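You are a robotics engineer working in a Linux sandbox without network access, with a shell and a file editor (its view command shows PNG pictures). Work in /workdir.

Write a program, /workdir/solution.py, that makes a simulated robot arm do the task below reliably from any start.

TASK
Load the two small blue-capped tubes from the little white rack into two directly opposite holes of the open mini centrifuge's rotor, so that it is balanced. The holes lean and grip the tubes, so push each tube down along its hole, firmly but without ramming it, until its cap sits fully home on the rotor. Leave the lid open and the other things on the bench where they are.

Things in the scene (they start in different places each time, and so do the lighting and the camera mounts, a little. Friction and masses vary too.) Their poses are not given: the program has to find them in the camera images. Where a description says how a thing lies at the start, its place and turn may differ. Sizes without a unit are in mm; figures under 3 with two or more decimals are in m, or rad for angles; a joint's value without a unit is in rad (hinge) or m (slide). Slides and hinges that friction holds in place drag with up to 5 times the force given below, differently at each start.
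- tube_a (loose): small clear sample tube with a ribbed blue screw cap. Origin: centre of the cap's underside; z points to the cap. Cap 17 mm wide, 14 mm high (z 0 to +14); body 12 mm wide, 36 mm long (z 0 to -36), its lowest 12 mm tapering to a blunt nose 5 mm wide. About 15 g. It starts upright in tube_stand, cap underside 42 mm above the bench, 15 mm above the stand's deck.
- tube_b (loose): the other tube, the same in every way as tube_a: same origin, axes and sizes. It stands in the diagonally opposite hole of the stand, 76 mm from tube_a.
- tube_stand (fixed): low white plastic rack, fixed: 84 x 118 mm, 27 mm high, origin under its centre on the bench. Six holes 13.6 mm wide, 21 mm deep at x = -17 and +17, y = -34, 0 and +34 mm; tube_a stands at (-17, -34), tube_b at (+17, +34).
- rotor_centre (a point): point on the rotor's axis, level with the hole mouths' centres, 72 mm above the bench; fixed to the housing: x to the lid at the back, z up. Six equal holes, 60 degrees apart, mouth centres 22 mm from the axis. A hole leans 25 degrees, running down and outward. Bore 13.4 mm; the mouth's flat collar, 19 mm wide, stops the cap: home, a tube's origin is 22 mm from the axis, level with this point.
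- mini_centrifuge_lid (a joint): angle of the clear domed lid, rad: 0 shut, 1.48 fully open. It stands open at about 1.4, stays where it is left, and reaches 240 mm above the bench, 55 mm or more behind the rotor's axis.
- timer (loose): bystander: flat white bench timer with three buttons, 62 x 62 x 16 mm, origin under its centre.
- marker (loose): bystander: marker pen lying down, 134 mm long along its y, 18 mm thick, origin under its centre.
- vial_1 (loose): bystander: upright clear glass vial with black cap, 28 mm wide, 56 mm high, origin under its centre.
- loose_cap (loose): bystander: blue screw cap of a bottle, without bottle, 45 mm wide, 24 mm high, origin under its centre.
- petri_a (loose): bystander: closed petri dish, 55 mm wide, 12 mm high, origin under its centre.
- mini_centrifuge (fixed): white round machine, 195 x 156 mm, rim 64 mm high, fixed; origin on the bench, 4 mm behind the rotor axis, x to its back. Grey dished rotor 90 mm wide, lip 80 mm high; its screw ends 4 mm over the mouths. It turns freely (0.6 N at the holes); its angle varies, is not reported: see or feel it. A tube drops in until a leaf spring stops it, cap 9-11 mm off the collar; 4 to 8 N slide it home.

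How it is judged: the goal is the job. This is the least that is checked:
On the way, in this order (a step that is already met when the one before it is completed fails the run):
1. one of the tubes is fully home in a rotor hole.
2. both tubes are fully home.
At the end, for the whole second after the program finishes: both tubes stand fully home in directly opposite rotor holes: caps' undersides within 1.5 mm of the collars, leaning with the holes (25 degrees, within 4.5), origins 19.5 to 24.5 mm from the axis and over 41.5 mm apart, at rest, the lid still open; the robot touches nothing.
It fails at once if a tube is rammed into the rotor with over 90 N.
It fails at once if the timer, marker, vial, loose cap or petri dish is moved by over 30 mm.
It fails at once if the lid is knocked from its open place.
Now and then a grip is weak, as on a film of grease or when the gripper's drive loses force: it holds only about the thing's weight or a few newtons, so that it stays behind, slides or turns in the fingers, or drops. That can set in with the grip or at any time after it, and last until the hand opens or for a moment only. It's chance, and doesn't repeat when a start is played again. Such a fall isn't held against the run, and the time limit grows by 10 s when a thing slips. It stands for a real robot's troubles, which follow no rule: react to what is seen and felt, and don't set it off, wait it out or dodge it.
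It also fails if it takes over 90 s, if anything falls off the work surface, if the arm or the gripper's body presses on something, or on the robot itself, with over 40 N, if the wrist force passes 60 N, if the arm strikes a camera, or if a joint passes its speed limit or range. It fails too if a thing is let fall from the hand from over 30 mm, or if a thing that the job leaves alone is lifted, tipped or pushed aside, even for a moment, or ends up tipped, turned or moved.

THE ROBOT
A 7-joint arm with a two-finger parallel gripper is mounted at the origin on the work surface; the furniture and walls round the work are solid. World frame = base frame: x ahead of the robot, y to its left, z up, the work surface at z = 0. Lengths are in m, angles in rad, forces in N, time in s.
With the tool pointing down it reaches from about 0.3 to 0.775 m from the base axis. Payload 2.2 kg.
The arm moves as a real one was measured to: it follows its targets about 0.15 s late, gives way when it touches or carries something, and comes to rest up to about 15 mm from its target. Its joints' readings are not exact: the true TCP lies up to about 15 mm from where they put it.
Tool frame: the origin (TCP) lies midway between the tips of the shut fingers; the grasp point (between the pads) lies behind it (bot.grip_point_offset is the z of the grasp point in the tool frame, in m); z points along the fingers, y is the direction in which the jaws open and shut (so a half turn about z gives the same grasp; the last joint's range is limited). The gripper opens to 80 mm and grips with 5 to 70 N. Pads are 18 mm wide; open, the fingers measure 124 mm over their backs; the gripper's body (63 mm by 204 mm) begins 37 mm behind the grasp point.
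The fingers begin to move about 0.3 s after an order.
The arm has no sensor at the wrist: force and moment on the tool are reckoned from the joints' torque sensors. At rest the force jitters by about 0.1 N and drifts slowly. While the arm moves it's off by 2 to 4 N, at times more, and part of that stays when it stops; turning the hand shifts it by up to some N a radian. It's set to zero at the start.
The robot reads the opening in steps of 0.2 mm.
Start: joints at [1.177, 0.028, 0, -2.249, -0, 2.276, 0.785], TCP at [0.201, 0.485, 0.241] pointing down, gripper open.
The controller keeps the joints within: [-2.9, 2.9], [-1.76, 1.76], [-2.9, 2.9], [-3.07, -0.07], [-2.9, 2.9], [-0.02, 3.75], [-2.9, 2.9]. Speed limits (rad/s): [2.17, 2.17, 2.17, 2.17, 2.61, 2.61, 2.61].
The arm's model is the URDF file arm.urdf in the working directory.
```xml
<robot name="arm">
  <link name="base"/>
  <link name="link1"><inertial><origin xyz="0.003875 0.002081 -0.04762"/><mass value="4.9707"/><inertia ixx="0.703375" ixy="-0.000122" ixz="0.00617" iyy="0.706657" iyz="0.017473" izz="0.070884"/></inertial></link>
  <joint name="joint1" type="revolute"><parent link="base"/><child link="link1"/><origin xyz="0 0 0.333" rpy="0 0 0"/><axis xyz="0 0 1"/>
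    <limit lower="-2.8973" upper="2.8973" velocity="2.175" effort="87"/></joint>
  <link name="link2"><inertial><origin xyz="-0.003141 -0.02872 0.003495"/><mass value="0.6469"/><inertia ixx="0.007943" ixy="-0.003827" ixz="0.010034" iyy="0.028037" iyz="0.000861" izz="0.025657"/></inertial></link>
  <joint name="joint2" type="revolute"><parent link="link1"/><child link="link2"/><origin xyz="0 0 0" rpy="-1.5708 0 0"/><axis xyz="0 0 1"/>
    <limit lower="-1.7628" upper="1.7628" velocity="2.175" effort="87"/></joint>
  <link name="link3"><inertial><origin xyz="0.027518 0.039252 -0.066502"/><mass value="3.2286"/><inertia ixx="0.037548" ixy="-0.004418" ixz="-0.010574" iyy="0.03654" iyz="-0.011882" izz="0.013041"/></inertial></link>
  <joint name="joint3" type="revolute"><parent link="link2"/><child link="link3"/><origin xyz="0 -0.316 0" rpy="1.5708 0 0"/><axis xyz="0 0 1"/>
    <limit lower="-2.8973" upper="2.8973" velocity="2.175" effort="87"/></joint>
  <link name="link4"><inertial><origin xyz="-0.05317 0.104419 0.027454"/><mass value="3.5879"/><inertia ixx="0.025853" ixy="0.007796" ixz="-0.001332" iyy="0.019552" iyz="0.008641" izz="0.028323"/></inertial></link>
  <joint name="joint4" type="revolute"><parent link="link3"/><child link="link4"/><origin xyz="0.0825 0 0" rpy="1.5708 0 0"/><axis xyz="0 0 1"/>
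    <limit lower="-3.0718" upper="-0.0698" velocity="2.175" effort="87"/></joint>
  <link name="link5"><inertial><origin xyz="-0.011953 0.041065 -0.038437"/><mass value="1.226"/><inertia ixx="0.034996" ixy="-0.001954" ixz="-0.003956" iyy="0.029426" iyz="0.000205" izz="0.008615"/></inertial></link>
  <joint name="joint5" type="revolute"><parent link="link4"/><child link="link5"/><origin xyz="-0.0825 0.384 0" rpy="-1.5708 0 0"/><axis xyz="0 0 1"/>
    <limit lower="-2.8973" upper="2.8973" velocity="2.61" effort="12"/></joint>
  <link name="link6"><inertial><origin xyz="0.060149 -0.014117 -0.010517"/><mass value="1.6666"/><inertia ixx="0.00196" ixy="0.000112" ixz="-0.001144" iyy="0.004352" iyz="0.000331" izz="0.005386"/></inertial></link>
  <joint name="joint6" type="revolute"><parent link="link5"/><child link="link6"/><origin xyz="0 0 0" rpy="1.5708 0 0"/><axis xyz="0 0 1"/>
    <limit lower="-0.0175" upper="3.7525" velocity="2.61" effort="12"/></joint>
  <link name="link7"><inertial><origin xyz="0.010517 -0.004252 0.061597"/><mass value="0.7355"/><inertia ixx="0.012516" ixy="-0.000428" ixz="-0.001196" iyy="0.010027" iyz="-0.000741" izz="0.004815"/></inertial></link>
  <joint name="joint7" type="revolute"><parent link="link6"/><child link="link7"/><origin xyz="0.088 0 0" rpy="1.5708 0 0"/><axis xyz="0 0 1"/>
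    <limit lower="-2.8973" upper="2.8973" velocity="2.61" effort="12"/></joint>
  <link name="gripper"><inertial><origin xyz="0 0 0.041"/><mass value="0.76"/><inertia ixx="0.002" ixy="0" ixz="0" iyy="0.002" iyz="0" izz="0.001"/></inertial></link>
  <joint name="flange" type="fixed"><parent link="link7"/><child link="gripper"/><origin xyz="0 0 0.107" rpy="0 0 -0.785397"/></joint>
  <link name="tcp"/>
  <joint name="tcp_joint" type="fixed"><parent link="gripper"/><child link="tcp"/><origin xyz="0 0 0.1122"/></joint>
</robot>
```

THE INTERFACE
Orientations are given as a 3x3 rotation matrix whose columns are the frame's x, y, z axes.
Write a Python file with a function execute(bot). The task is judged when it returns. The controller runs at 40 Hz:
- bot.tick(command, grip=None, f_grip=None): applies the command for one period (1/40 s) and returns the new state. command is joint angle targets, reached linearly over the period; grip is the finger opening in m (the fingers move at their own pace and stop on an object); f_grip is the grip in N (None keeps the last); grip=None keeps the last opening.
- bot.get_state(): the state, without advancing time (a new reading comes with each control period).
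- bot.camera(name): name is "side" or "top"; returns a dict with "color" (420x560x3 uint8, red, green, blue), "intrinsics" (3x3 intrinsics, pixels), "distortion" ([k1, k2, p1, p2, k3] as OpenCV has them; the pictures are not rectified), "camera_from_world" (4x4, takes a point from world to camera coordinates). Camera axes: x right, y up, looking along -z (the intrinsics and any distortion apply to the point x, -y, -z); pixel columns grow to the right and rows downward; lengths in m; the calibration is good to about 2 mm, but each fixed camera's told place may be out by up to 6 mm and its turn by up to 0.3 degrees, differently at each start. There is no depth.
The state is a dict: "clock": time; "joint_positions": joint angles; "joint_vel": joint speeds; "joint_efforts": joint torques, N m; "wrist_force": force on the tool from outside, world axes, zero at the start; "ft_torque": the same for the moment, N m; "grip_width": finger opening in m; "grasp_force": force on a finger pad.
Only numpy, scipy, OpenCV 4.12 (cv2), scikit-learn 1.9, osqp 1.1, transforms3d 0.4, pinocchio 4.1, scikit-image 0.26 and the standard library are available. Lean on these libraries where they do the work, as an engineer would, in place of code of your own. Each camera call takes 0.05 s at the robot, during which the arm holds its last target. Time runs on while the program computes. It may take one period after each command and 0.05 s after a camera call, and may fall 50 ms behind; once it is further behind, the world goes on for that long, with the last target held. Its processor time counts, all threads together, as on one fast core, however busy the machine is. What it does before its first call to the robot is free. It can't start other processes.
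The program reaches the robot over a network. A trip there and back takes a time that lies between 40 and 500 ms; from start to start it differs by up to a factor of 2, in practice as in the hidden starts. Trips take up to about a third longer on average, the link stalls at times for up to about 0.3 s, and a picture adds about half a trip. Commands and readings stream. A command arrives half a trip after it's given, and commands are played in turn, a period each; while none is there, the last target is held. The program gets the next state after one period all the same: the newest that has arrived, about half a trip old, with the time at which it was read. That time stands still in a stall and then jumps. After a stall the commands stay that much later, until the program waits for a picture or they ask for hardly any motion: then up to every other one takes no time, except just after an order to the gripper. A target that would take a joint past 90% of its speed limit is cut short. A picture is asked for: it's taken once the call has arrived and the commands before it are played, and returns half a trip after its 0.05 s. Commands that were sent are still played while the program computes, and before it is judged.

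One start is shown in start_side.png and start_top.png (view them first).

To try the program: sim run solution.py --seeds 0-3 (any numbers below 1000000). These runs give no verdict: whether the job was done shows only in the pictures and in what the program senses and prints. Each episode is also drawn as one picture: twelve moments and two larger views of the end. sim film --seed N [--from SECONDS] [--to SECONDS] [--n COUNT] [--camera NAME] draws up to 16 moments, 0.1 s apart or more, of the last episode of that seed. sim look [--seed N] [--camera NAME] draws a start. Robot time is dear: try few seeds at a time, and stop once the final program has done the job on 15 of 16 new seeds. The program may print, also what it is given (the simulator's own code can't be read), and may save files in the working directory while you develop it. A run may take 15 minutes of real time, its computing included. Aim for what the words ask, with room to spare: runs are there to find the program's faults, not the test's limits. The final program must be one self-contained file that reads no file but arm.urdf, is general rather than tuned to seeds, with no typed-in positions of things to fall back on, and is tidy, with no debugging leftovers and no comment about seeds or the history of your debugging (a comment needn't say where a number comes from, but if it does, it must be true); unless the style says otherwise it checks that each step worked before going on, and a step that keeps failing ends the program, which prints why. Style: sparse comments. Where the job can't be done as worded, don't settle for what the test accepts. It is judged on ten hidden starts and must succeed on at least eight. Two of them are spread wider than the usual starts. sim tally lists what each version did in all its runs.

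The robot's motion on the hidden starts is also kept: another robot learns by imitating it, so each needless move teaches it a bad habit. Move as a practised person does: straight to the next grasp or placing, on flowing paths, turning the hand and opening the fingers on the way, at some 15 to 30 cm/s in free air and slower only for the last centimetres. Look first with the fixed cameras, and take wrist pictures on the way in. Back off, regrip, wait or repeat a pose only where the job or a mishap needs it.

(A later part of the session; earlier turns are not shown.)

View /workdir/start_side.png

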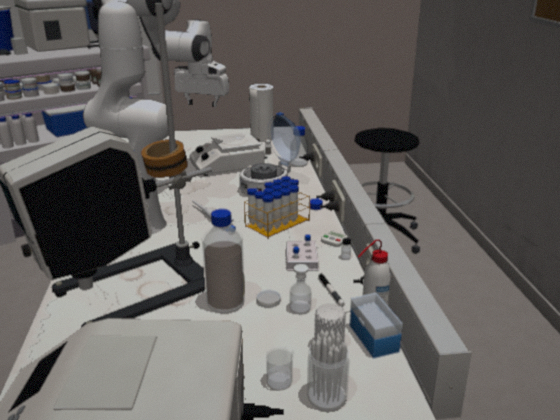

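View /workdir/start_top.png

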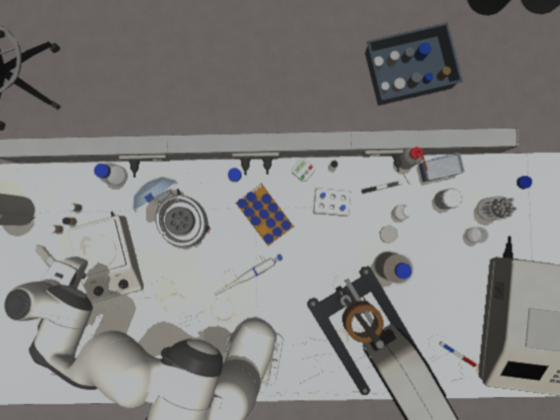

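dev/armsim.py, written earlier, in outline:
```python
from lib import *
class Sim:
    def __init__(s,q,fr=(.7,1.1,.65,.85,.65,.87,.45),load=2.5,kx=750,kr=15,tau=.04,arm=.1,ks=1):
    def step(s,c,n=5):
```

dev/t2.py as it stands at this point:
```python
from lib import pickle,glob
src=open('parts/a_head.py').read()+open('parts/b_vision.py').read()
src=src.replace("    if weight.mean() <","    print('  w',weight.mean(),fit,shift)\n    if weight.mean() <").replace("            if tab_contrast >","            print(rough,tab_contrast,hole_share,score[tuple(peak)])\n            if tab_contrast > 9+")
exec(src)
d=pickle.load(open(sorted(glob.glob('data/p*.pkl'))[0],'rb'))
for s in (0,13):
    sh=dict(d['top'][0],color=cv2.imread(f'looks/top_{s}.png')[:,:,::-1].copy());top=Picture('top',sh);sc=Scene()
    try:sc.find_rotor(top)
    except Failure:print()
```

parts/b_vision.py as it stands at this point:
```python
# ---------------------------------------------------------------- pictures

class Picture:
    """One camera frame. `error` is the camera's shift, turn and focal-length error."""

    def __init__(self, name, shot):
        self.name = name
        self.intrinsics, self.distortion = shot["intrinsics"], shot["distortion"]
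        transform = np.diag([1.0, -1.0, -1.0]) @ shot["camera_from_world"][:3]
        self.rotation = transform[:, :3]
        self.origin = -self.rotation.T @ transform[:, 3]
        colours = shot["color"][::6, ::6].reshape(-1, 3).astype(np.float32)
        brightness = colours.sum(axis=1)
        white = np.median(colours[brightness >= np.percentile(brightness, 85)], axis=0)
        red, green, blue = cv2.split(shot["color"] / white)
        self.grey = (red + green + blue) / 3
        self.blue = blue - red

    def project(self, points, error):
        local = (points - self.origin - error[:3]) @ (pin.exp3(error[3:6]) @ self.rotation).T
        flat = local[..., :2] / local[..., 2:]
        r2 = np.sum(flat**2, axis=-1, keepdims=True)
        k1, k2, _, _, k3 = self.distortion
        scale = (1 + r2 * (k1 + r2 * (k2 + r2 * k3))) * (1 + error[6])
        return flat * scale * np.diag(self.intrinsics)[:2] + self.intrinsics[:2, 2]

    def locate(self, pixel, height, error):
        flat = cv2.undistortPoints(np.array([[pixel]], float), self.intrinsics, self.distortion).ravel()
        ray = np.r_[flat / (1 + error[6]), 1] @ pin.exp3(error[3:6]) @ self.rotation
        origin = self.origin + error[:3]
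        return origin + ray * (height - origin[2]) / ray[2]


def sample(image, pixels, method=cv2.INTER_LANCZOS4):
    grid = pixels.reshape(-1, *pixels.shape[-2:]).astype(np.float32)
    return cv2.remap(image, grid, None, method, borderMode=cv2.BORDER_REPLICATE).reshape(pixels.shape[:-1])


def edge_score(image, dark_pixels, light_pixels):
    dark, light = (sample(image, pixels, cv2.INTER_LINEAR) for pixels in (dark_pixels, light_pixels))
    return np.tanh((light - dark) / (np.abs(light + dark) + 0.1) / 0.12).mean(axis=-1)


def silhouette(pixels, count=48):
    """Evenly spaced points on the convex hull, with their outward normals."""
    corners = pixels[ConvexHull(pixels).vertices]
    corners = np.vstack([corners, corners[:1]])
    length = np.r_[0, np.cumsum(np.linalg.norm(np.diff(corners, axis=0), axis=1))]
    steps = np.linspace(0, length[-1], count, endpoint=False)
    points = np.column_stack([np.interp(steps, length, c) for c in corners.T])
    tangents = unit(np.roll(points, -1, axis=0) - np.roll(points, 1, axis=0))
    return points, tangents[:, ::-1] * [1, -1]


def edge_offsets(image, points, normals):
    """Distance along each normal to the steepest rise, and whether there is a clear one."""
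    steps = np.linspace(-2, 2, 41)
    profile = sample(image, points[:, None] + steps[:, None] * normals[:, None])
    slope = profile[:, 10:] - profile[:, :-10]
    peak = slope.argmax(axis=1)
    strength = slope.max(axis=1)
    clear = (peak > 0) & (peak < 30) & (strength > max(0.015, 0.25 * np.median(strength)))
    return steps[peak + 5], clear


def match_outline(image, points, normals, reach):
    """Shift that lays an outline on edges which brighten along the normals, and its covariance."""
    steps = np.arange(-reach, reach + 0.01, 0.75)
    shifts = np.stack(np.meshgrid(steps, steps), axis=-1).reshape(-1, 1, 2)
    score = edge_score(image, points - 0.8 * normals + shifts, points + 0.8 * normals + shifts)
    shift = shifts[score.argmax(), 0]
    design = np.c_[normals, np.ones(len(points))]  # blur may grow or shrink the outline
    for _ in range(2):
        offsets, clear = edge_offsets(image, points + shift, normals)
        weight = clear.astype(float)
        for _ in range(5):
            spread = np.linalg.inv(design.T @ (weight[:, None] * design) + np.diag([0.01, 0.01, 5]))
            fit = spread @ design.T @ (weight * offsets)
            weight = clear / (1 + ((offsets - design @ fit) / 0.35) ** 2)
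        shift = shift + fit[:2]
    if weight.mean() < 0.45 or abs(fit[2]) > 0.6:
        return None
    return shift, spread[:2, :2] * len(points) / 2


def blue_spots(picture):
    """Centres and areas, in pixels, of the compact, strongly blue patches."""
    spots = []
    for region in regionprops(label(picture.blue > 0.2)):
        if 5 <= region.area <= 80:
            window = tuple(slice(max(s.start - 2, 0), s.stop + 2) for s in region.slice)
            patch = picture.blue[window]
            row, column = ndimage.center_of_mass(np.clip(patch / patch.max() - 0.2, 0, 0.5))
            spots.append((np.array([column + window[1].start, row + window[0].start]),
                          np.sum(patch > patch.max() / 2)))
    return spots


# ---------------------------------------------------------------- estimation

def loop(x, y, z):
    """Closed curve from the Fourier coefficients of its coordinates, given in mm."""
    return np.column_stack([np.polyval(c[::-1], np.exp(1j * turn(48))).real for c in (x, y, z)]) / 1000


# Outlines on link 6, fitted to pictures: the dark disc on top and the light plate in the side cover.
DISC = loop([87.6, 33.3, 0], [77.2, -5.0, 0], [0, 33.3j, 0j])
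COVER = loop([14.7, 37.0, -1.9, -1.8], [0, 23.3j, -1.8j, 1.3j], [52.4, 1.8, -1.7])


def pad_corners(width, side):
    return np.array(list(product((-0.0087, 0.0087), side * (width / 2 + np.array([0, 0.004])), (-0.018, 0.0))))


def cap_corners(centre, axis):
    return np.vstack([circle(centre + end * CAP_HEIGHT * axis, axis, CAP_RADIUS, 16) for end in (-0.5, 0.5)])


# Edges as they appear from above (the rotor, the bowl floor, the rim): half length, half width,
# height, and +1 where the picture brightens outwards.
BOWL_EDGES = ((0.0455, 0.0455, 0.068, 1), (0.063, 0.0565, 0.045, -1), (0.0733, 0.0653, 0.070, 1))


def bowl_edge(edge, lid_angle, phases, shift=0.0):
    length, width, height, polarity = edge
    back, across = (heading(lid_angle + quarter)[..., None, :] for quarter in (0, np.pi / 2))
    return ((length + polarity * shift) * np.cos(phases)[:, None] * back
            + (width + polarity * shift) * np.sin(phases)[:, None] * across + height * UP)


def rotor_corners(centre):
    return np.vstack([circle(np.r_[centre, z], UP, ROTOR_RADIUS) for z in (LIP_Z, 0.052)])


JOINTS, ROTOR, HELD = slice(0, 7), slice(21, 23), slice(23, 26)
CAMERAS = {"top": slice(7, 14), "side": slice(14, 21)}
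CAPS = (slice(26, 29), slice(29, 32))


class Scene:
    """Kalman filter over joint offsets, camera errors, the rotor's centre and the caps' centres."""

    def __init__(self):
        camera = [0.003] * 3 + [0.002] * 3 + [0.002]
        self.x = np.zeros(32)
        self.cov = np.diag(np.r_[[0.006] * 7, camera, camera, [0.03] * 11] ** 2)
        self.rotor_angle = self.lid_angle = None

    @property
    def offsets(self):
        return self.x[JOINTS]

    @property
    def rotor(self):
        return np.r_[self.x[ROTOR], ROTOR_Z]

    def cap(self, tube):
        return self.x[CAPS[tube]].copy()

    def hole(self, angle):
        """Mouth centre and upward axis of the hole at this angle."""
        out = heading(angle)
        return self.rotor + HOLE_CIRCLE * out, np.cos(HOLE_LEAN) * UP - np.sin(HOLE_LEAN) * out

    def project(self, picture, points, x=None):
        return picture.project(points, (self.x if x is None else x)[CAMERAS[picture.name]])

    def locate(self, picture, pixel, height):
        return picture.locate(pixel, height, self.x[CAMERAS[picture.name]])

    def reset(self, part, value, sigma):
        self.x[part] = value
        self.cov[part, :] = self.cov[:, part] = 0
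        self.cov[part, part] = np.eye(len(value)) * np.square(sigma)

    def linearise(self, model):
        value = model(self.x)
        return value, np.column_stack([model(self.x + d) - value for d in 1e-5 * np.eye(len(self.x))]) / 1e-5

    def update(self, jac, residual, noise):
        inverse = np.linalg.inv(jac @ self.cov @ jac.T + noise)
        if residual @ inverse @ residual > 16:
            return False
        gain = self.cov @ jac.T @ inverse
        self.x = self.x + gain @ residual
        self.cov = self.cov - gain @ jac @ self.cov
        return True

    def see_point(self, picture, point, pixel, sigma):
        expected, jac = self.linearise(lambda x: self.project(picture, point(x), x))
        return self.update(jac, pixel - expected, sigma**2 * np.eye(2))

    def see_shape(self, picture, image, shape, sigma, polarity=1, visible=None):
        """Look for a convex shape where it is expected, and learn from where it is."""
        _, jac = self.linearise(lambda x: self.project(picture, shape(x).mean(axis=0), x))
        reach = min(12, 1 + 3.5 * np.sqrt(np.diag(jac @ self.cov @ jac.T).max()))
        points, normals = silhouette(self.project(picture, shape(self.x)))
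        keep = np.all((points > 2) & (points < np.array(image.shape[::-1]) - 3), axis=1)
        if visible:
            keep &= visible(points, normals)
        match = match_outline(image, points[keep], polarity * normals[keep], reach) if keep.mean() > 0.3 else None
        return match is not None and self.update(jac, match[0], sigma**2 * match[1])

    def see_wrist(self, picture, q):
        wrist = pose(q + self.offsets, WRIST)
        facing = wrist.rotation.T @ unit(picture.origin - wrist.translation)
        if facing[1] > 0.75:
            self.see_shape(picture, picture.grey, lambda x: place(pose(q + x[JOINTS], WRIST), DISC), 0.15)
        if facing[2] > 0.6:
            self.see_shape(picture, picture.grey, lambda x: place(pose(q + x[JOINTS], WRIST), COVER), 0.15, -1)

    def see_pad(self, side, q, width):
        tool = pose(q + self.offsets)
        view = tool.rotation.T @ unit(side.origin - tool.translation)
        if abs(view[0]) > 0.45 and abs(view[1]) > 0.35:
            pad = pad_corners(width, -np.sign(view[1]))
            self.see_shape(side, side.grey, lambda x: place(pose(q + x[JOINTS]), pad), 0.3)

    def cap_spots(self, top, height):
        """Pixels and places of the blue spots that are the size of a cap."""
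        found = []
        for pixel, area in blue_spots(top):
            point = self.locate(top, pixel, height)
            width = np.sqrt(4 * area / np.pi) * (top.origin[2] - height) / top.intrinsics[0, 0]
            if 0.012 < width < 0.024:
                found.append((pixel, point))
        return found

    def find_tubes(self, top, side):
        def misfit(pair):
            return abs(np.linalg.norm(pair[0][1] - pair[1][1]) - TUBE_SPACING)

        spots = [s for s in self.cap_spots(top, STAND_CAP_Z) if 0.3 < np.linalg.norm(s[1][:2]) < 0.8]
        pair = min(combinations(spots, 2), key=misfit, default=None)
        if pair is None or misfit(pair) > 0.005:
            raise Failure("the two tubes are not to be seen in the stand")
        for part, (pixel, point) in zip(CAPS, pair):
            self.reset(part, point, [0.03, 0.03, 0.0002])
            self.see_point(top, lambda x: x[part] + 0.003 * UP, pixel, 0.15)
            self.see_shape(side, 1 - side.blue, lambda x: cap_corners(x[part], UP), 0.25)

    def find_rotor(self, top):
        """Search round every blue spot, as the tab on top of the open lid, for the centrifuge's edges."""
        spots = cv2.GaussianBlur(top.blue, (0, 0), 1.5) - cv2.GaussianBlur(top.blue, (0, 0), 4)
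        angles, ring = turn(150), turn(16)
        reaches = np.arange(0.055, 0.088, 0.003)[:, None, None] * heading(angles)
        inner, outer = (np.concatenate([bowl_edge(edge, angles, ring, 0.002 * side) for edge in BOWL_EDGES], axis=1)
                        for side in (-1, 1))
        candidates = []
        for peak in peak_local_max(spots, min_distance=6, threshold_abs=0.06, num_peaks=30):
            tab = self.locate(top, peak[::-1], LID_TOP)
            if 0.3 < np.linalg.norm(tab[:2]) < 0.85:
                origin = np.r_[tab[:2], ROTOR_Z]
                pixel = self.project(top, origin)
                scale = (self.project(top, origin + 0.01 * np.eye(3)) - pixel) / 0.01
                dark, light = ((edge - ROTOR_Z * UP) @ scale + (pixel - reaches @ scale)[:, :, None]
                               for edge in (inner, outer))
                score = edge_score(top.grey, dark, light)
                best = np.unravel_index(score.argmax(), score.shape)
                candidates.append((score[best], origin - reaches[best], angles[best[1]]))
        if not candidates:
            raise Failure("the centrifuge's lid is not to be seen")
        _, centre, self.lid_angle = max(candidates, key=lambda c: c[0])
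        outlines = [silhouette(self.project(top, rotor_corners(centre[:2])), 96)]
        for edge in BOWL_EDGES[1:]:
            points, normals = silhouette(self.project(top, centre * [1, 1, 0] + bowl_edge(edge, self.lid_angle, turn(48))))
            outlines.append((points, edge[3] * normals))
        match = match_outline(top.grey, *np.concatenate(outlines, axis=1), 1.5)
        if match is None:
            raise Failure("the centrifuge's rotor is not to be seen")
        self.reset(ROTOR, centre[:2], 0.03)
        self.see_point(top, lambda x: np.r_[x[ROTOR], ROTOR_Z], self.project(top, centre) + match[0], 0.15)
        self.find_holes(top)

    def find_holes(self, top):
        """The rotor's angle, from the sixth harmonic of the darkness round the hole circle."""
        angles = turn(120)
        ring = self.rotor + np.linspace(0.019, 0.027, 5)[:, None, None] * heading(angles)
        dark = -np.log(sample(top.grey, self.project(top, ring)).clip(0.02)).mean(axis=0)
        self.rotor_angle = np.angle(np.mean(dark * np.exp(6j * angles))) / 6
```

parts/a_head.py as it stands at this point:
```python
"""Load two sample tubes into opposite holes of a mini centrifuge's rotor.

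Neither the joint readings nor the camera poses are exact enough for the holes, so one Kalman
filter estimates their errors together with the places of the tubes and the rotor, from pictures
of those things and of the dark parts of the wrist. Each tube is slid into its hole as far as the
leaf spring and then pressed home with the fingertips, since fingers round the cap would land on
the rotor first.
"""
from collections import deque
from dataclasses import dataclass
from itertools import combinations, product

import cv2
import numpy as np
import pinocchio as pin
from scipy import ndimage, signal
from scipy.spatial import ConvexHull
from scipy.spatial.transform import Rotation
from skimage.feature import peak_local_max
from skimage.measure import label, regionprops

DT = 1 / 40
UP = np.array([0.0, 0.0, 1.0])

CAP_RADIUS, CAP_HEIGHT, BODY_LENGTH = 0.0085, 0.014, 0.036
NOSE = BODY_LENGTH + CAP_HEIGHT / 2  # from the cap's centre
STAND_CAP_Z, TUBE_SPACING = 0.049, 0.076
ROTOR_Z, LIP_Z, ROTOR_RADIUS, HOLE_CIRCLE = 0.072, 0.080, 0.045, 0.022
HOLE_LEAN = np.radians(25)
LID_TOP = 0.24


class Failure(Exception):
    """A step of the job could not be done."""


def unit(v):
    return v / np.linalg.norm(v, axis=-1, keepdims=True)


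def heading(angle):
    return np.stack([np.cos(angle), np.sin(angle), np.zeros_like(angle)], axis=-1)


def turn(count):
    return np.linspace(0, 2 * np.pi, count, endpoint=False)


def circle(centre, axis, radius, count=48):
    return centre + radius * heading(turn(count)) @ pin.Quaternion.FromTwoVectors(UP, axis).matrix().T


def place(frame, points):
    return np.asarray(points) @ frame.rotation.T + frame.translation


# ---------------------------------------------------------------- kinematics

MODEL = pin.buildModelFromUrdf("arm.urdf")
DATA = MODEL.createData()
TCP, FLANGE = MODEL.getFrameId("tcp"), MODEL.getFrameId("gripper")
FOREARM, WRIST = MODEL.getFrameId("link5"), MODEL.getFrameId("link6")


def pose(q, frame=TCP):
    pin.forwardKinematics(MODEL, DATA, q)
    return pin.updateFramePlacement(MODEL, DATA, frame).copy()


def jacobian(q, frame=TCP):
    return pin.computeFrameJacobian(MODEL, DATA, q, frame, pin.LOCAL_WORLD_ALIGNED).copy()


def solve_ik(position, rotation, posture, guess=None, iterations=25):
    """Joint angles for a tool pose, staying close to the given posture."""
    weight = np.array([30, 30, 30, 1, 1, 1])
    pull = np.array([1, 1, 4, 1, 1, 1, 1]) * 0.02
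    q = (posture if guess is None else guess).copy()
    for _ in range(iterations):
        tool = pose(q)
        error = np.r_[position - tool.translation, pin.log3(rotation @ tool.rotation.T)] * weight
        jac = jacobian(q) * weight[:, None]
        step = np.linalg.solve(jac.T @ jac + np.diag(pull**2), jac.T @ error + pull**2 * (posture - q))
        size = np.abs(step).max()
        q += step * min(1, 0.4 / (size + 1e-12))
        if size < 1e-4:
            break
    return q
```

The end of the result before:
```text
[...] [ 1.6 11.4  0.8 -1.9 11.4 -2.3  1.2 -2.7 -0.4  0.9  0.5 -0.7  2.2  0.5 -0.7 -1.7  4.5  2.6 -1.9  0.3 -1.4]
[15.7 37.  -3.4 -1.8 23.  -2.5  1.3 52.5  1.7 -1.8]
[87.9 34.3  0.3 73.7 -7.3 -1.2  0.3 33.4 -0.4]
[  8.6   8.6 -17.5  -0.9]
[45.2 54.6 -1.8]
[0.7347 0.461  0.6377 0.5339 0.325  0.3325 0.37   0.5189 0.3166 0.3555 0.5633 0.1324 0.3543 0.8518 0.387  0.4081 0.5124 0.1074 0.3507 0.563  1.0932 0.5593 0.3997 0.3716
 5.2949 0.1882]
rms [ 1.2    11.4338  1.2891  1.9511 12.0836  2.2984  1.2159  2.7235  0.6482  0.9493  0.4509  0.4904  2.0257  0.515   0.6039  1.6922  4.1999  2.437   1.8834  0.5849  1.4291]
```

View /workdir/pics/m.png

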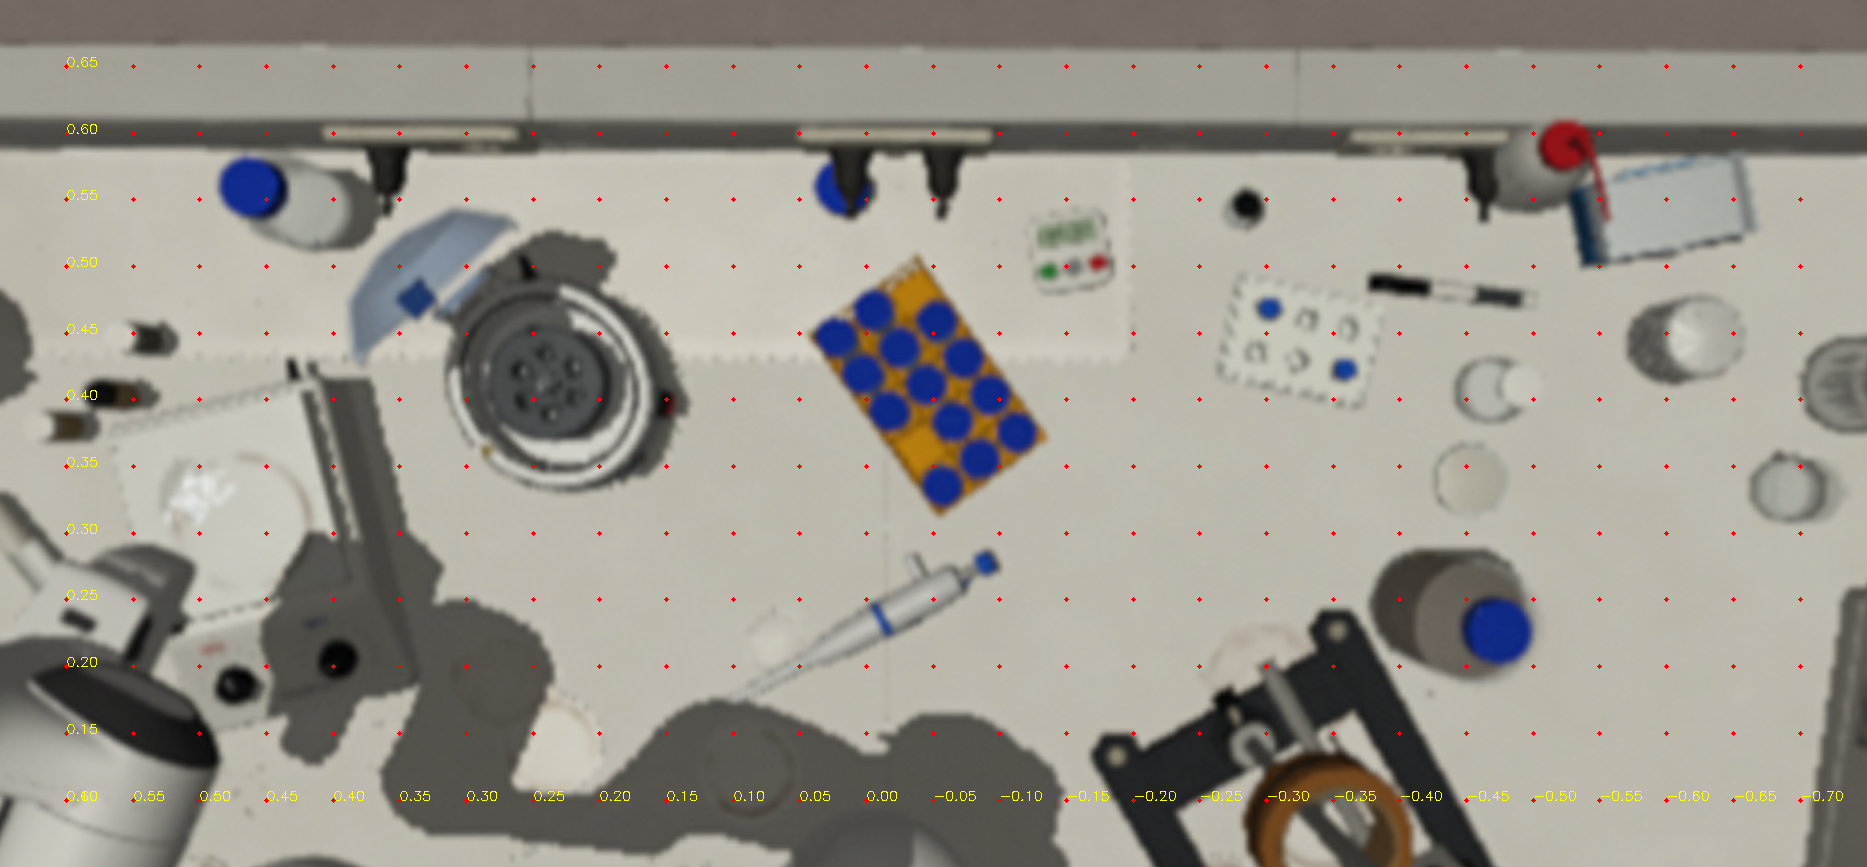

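```bash
cd /workdir; python3 - <<'E'
import re
s=open('parts/b_vision.py').read()
s=re.sub(r"DISC = loop.*","DISC = loop([87.9, 34.3, 0.3], [73.7, -7.3, -1.2], [0.3, 33.4j, -0.4j])",s)
s=re.sub(r"COVER = loop.*","COVER = loop([15.7, 37.0, -3.4, -1.8], [0, 23.0j, -2.5j, 1.3j], [52.5, 1.7, -1.8])",s)
s=s.replace("np.array([0, 0.004])), (-0.018, 0.0)","np.array([0, 0.008])), (-0.0175, -0.0005)").replace("[0.006] * 7","[0.008] * 7")
open('parts/b_vision.py','w').write(s)
E
cat > parts/c_arm.py <<'E'
# ---------------------------------------------------------------- arm

# The arm's own controller, friction and sag, as approximated from recorded moves.
JOINT_STIFFNESS = np.array([40.0, 30, 50, 25, 35, 25, 10])
TOOL_STIFFNESS = np.array([700.0, 700, 700, 15, 15, 15])
JOINT_DAMPING = np.array([4.0, 6, 5, 5, 3, 2, 1])
TOOL_DAMPING = np.array([37.0, 37, 37, 2, 2, 2])
FRICTION = np.array([0.72, 0.95, 0.6, 0.75, 0.65, 0.65, 0.4])
SAG_FORCE = 3.0

FAST, NEAR, SLOW = 0.30, 0.12, 0.04
JOINT_SPEED = 1.3


@dataclass
class Leg:
    """Straight piece of a path; `turned` is how much of the hand's turn is done at its end."""
    end: np.ndarray
    speed: float
    turned: float = 1.0


class Arm:
    """Follows tool paths, making up for the friction and sag of the soft joints."""

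    def __init__(self, bot, scene):
        self.bot, self.scene = bot, scene
        self.state = bot.get_state()
        self.target = self.q.copy()
        self.history = deque([self.target] * 48, maxlen=48)
        self.delay = 8
        self.sliding = np.zeros(7)
        self.trim = np.zeros(7)
        self.opening = self.squeeze = None
        self.yield_across = None
        self.stalled = False
        self.forces = deque([self.state["wrist_force"]], maxlen=3)

    @property
    def q(self):
        return self.state["joint_positions"]

    @property
    def width(self):
        return self.state["grip_width"]

    @property
    def force(self):
        return np.mean(self.forces, axis=0)

    @property
    def tool(self):
        return pose(self.q + self.scene.offsets)

    @property
    def speed(self):
        return np.linalg.norm(jacobian(self.q)[:3] @ self.state["joint_vel"])

    def grip(self, opening, squeeze=20):
        self.opening, self.squeeze = opening, squeeze

    def picture(self, name):
        shot = self.bot.camera(name)
        self.state = self.bot.get_state()
        return Picture(name, shot)

    def pictures(self):
        """Both cameras' pictures; the time that the second takes gives the link's delay."""
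        top = self.picture("top")
        asked = self.state["clock"]
        side = self.picture("side")
        self.trips.append(np.clip((self.state["clock"] - asked - 0.05) / 1.5, 0.04, 0.6))
        self.delay = round((np.median(self.trips) + 0.11) / DT)
        return top, side

    def step(self, target):
        move = target - self.target
        flange, tip = jacobian(target, FLANGE), jacobian(target)[:3]
        stiffness = np.diag(JOINT_STIFFNESS) + flange.T @ (TOOL_STIFFNESS[:, None] * flange)
        damping = np.diag(JOINT_DAMPING) + flange.T @ (TOOL_DAMPING[:, None] * flange)

        due = np.array(self.history)[-self.delay - 3:-self.delay + 3] - self.q
        error = due[np.linalg.norm(due @ tip.T, axis=1).argmin()]
        gain = 0 if self.stalled else KI / (self.delay + 5) / (1 + (self.speed / V0) ** 2)
        if self.yield_across is None:
            self.trim += gain * stiffness @ error
            self.sliding += gain * error * KS
        else:
            along = self.yield_across @ tip
            self.trim += gain * TOOL_STIFFNESS[0] * along * (along @ error)
        self.trim = np.clip(self.trim, -3 * FRICTION, 3 * FRICTION)
        self.sliding = np.clip(self.sliding + move / DS, -1, 1)

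        torque = FRICTION * self.sliding + damping @ move / DT + SAG_FORCE * flange[2] + self.trim
        clock = self.state["clock"]
        self.state = self.bot.tick(target + np.linalg.solve(stiffness, torque), self.opening, self.squeeze)
        self.opening = self.squeeze = None
        self.stalled = self.state["clock"] == clock
        self.target = target
        self.history.append(target)
        self.forces.append(self.state["wrist_force"])

    def hold(self, duration, until=lambda: False):
        for _ in range(round(duration / DT)):
            self.step(self.target)
            if until():
                return True
        return False

    def settle(self, tolerance, patience=0.8):
        def arrived():
            error = pose(self.target).translation - pose(self.q).translation
            return np.linalg.norm(error) < tolerance and self.speed < 0.01

        return self.hold(patience, arrived)

    def path(self, legs, rotation=None, posture=None, rounding=0.3):
        """Joint targets, one a period, along the legs with their corners rounded."""
        offsets = self.scene.offsets.copy()
        q = first = self.target + offsets
        start = pose(first)
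        last = solve_ik(legs[-1].end, start.rotation if rotation is None else rotation,
                        first if posture is None else posture)
        knots = np.array([np.r_[start.translation, 0]] + [np.r_[leg.end, leg.turned] for leg in legs])
        spans = np.diff(knots, axis=0)
        durations = np.maximum(np.linalg.norm(spans[:, :3], axis=1) / [leg.speed for leg in legs],
                               spans[:, 3] * np.abs(last - first).max() / JOINT_SPEED)
        times = np.r_[0, np.cumsum(durations)]
        window = signal.windows.hann(round(rounding / DT) + 2)[1:-1]
        ticks = np.arange(2 * DT - rounding, times[-1] + rounding, DT)
        for point in np.column_stack([np.convolve(np.interp(ticks, times, k), window / window.sum(), "valid")
                                      for k in knots.T]):
            between = first + point[3] * (last - first)
            q = solve_ik(point[:3], pose(between).rotation, between, q, 3)
            yield q - offsets

    def move(self, legs, rotation=None, posture=None, rounding=0.3, until=lambda: False):
        """Follow a path; returns True if `until` ended it early."""
        for target in self.path(legs, rotation, posture, rounding):
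            self.step(target)
            if until():
                return True
        return False


E
sed -i 's/        self.delay = 8/        self.trips, self.delay = [], 8/' parts/c_arm.py
cat > dev/t4.py <<'E'
from armsim import Sim,plot,hand
import sys
from concurrent.futures import ProcessPoolExecutor
exec(''.join(open('parts/'+f).read() for f in('a_head.py','b_vision.py','c_arm.py')))
class Bot:
    def __init__(s,rng,lat):
        s.sim=Sim([1.177,.028,0,-2.249,0,2.276,.785],np.array([.74,.92,.59,.72,.65,.65,.38])*rng.uniform(.75,1.3,7),rng.uniform(1,5),630,15,.06,.09,.85);s.qs=deque([s.sim.q.copy()]*lat);s.t=0;s.log=[]
    def get_state(s):return dict(clock=s.t,joint_positions=s.sim.q.copy(),joint_vel=s.sim.v.copy(),wrist_force=np.zeros(3),grip_width=.04)
    def tick(s,c,*a):s.qs.append(c);s.sim.step(s.qs.popleft(),2);s.t+=DT;s.log.append((s.sim.q,s.arm.history[-s.arm.delay],c));return s.get_state()
def trial(a,show=False):
    global KI,KS,DS,V0
    seed,KI,KS,DS,V0=a;rng=np.random.default_rng(seed);lat=rng.integers(4,9);b=Bot(rng,lat);arm=b.arm=Arm(b,Scene());arm.delay=lat+3;out=[]
    P=np.array([.45,-.3,.045])+rng.uniform(-.06,.06,3)*[1,1,0];R=hand(rng.uniform(0,40),rng.choice([-13,28]))
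    arm.move([Leg(P+[-.02,.06,.13],FAST),Leg(P+.03*UP,.2),Leg(P,.06)],R,rounding=.6);t=b.t;arm.settle(.001);out+=[np.linalg.norm(arm.tool.translation-P)*1e3,b.t-t]
    ax=hand(40+rng.uniform(-30,30),rng.choice([-25,25]))[:,2]*-1;H=np.array([.42,.24,.12])
    arm.move([Leg(P+.03*UP,NEAR,0),Leg(P+[0,.03,.14],FAST,.1),Leg(H+[-.02,-.08,.06],FAST),Leg(H,.2)],hand(40,8)@pin.exp3(np.array([rng.uniform(-.2,.2),0,0])),rounding=.6);t=b.t;arm.settle(.004);out+=[np.linalg.norm(arm.tool.translation-H)*1e3,b.t-t]
    for i in range(16):b.tick(b.qs[-1])
    H=H+rng.normal(0,.0012,3);n=len(b.log);nose=arm.tool.rotation.T@(-.036*ax)
    arm.move([Leg(H-.003*ax,.015),Leg(H-.036*ax,.035)]);arm.hold(.3)
    e=np.array([place(pose(q),nose)+.036*ax-H for q,*_ in b.log[n:]]);d=-e@ax;l=np.linalg.norm(e+d[:,None]*ax,axis=1)*1e3
    out+=[l[np.argmax(d>.01)],l[np.argmax(d>.022)],d[-1]*1e3-36]
    if show:
        L=np.array(b.log);p=np.array([[pose(q).translation for q in l] for l in L]);plot(np.arange(len(L))*DT,[('e',((p[:,0]-p[:,1])*1e3).clip(-8,8)),('eq',(L[:,0]-L[:,1])*1e3),('v',np.gradient(p[:,0],axis=0)*40),('cmd',(L[:,2]-L[:,0]))])
    return out
if __name__=='__main__':
  with ProcessPoolExecutor(4) as ex:
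    for a in eval(sys.argv[1]):
        r=np.array(list(ex.map(trial,[(s,)+a for s in range(24)])));print(a,np.sqrt((r**2).mean(0)).round(2),abs(r).max(0).round(2))
  trial((1,)+a,True)
E
OMP_NUM_THREADS=1 python3 dev/t4.py "[(0,0,.002,.1),(.5,0,.002,.1),(.8,0,.002,.1),(.5,100,.002,.1),(.5,300,.002,.1),(.5,100,.0007,.1),(.5,100,.005,.1),(.5,100,.002,.04),(.5,100,.002,.3),(.3,100,.002,.1)]"
```

```text
(0, 0, 0.002, 0.1) [2.31 0.75 6.08 0.77 1.5  1.32 2.04] [3.63 0.8  7.87 0.8  2.9  2.7  3.77]
(0.5, 0, 0.002, 0.1) [1.61 0.65 4.41 0.72 4.3  5.57 1.71] [2.6  0.8  5.78 0.8  6.33 8.4  3.06]
(0.8, 0, 0.002, 0.1) [1.51 0.65 4.17 0.71 6.57 6.33 0.87] [ 2.61  0.8   5.59  0.8   8.56 10.11  1.87]
(0.5, 100, 0.002, 0.1) [1.51 0.65 4.06 0.73 4.57 3.67 1.05] [2.49 0.8  5.55 0.8  6.39 6.31 1.8 ]
(0.5, 300, 0.002, 0.1) [1.27 0.65 3.02 0.78 2.64 1.63 1.06] [1.97 0.8  4.49 0.8  4.93 3.1  1.93]
(0.5, 100, 0.0007, 0.1) [1.53 0.65 3.98 0.73 4.56 3.56 1.03] [2.49 0.8  5.55 0.8  6.3  6.09 1.85]
(0.5, 100, 0.005, 0.1) [1.55 0.67 4.05 0.71 4.26 3.65 1.08] [2.95 0.8  5.57 0.8  6.27 6.5  1.99]
(0.5, 100, 0.002, 0.04) [1.46 0.63 4.1  0.65 4.36 4.09 1.41] [2.54 0.8  5.52 0.8  6.36 6.8  2.41]
(0.5, 100, 0.002, 0.3) [1.94 0.75 3.96 0.8  3.73 2.6  1.09] [3.24 0.8  5.66 0.8  5.92 4.13 1.99]
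(0.3, 100, 0.002, 0.1) [1.7  0.68 4.55 0.76 3.53 3.71 1.37] [2.8  0.8  5.52 0.8  5.58 5.57 2.31]
```

View /workdir/pics/m.png

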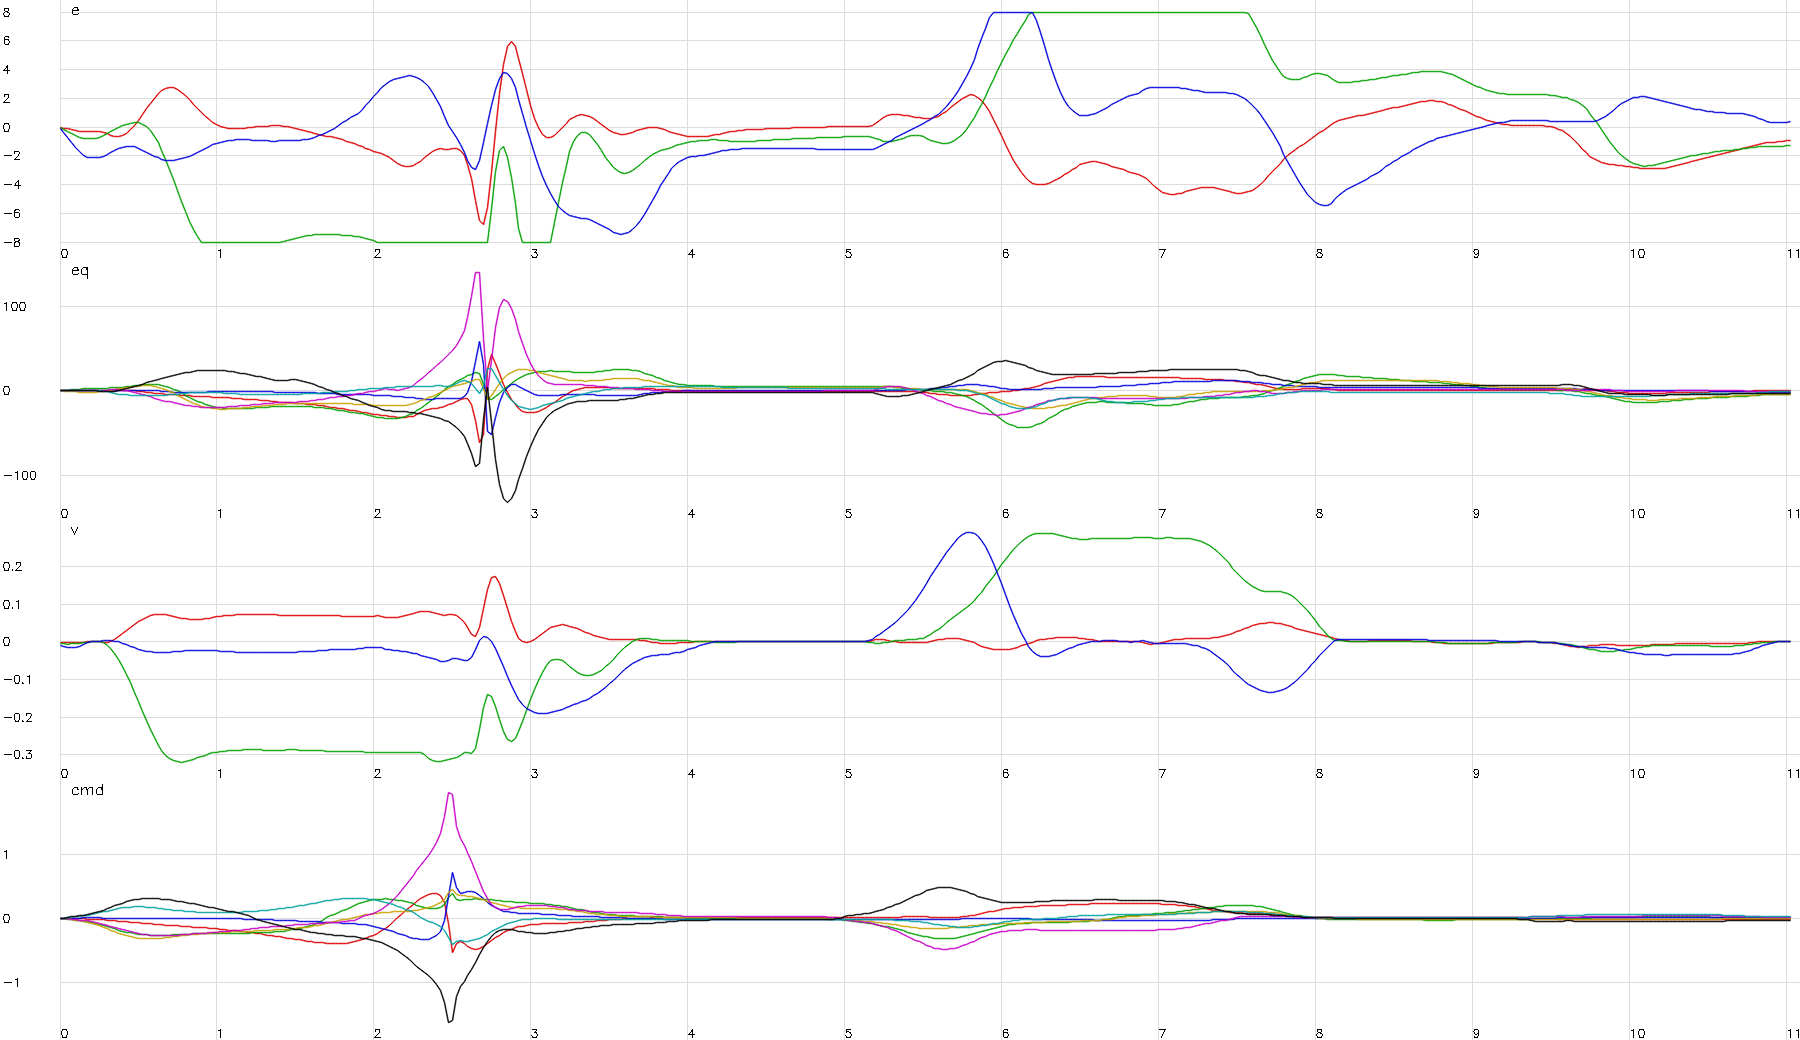

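```bash
cd /workdir; python3 - <<'E'
s=open('parts/c_arm.py').read()
a=s.index("        knots = np.array([np.r_[start");b=s.index("    def move(")
s=s[:a]+'''        knots = [np.r_[start.translation, first]]
        for leg in legs:
            between = first + leg.turned * (last - first)
            knots.append(np.r_[leg.end, solve_ik(leg.end, pose(between).rotation, between, 0.15)])
        spans = np.diff(knots, axis=0)
        durations = np.maximum(np.linalg.norm(spans[:, :3], axis=1) / [leg.speed for leg in legs],
                               np.abs(spans[:, 3:]).max(axis=1) / JOINT_SPEED)
        times = np.r_[0, np.cumsum(durations)]
        window = signal.windows.hann(round(rounding / DT) + 2)[1:-1]
        ticks = np.arange(2 * DT - rounding, times[-1] + rounding, DT)
        for point in np.column_stack([np.convolve(np.interp(ticks, times, k), window / window.sum(), "valid")
                                      for k in np.transpose(knots)]):
            yield solve_ik(point[:3], pose(point[3:]).rotation, point[3:], 0.4) - offsets

'''+s[b:]
s=s.replace("q = first = self","first = self")
a=s.index("        move = target - self.target");b=s.index("        torque = FRICTION")
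s=s[:a]+'''        move = target - self.target
        flange, tip = jacobian(target, FLANGE), jacobian(target)[:3]
        stiffness = np.diag(JOINT_STIFFNESS) + flange.T @ (TOOL_STIFFNESS[:, None] * flange)
        damping = np.diag(JOINT_DAMPING) + flange.T @ (TOOL_DAMPING[:, None] * flange)

        due = np.array(self.history)[-self.delay - 2:-self.delay + 3] - self.q
        error = due[np.linalg.norm(due @ tip.T, axis=1).argmin()]
        if self.yield_across is not None:
            error = np.linalg.pinv(flange)[:, :3] @ self.yield_across * (self.yield_across @ tip @ error)
        gain = 0 if self.stalled else KI / (self.delay + 5) / (1 + (self.speed / V0) ** 4)
        self.trim = np.clip(self.trim + gain * error, -0.02, 0.02)
        self.sliding = np.clip(self.sliding + (move + KS * gain * error) / DS, -1, 1)

'''+s[b:]
s=s.replace("flange[2] + self.trim","flange[2]").replace("tick(target + np","tick(target + self.trim + np").replace("FRICTION * self.sliding","FF * FRICTION * self.sliding")
open('parts/c_arm.py','w').write(s)
s=open('parts/a_head.py').read()
s=s.replace("guess=None, iterations=25","loyalty=0.02").replace("range(iterations)","range(25)").replace("1]) * 0.02","1]) * loyalty").replace("(posture if guess is None else guess)","posture").replace("staying close to the given posture.","drawn towards a posture; high `loyalty` gives up orientation for it.")
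open('parts/a_head.py','w').write(s)
E
sed -i 's/KI,KS,DS,V0/KI,KS,DS,V0,FF/; s/lat+3/lat+2/' dev/t4.py
OMP_NUM_THREADS=1 python3 dev/t4.py "[(0,0,.002,.1,1),(0,0,.002,.1,.8),(.5,1,.002,.06,1),(.5,1,.002,.06,.8),(.5,1,.0007,.06,.8),(.3,1,.0007,.06,.8),(.3,3,.002,.06,.8),(.2,6,.002,.06,.8),(.5,3,.002,.06,.8),(.5,3,.002,.06,.65),(.5,3,.004,.06,.8),(.3,3,.002,.15,.8),(.3,3,.002,.03,.8),(.4,3,.002,.06,.8)]"
```

View /workdir/pics/m.png

```text
(0, 0, 0.002, 0.1, 1) [2.26 0.73 6.03 0.77 1.47 1.26 2.02] [3.58 0.8  7.93 0.8  2.97 2.68 3.75]
(0, 0, 0.002, 0.1, 0.8) [2.14 0.79 5.15 0.7  1.52 1.62 1.62] [3.49 0.8  7.06 0.8  3.17 3.18 3.37]
(0.5, 1, 0.002, 0.06, 1) [1.16 0.59 3.43 0.77 1.79 1.1  1.4 ] [1.88 0.8  4.56 0.8  3.82 1.8  2.19]
(0.5, 1, 0.002, 0.06, 0.8) [1.05 0.54 2.83 0.77 2.54 1.79 1.01] [1.63 0.8  4.05 0.8  4.09 3.22 1.75]
(0.5, 1, 0.0007, 0.06, 0.8) [1.05 0.54 2.55 0.69 2.37 1.76 0.92] [1.65 0.8  3.98 0.8  3.83 3.16 1.69]
(0.3, 1, 0.0007, 0.06, 0.8) [1.23 0.67 2.2  0.7  2.02 1.62 0.49] [2.33 0.8  3.53 0.8  3.2  2.71 0.92]
(0.3, 3, 0.002, 0.06, 0.8) [1.23 0.67 2.22 0.69 2.04 1.62 0.49] [2.33 0.8  3.51 0.8  3.29 2.69 0.95]
(0.2, 6, 0.002, 0.06, 0.8) [1.4  0.74 2.31 0.63 1.78 1.46 0.46] [2.43 0.8  3.92 0.75 2.71 2.42 1.01]
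(0.5, 3, 0.002, 0.06, 0.8) [1.04 0.53 2.68 0.68 2.28 1.8  1.  ] [1.64 0.8  3.98 0.8  3.87 3.17 1.83]
(0.5, 3, 0.002, 0.06, 0.65) [1.23 0.58 3.03 0.63 2.79 2.28 0.67] [1.92 0.8  3.99 0.8  4.29 4.04 1.44]
(0.5, 3, 0.004, 0.06, 0.8) [1.07 0.54 2.69 0.74 2.42 1.79 1.05] [1.61 0.8  3.91 0.8  4.17 3.25 1.8 ]
(0.3, 3, 0.002, 0.15, 0.8) [1.1  0.61 2.27 0.66 2.02 1.58 0.54] [1.99 0.8  3.54 0.78 3.17 2.65 0.96]
(0.3, 3, 0.002, 0.03, 0.8) [1.3  0.7  2.16 0.71 2.01 1.73 0.68] [2.4  0.8  3.38 0.8  3.16 2.82 1.48]
(0.4, 3, 0.002, 0.06, 0.8) [1.11 0.58 2.36 0.68 2.19 1.7  0.65] [2.01 0.8  3.74 0.8  3.59 2.79 1.1 ]
```

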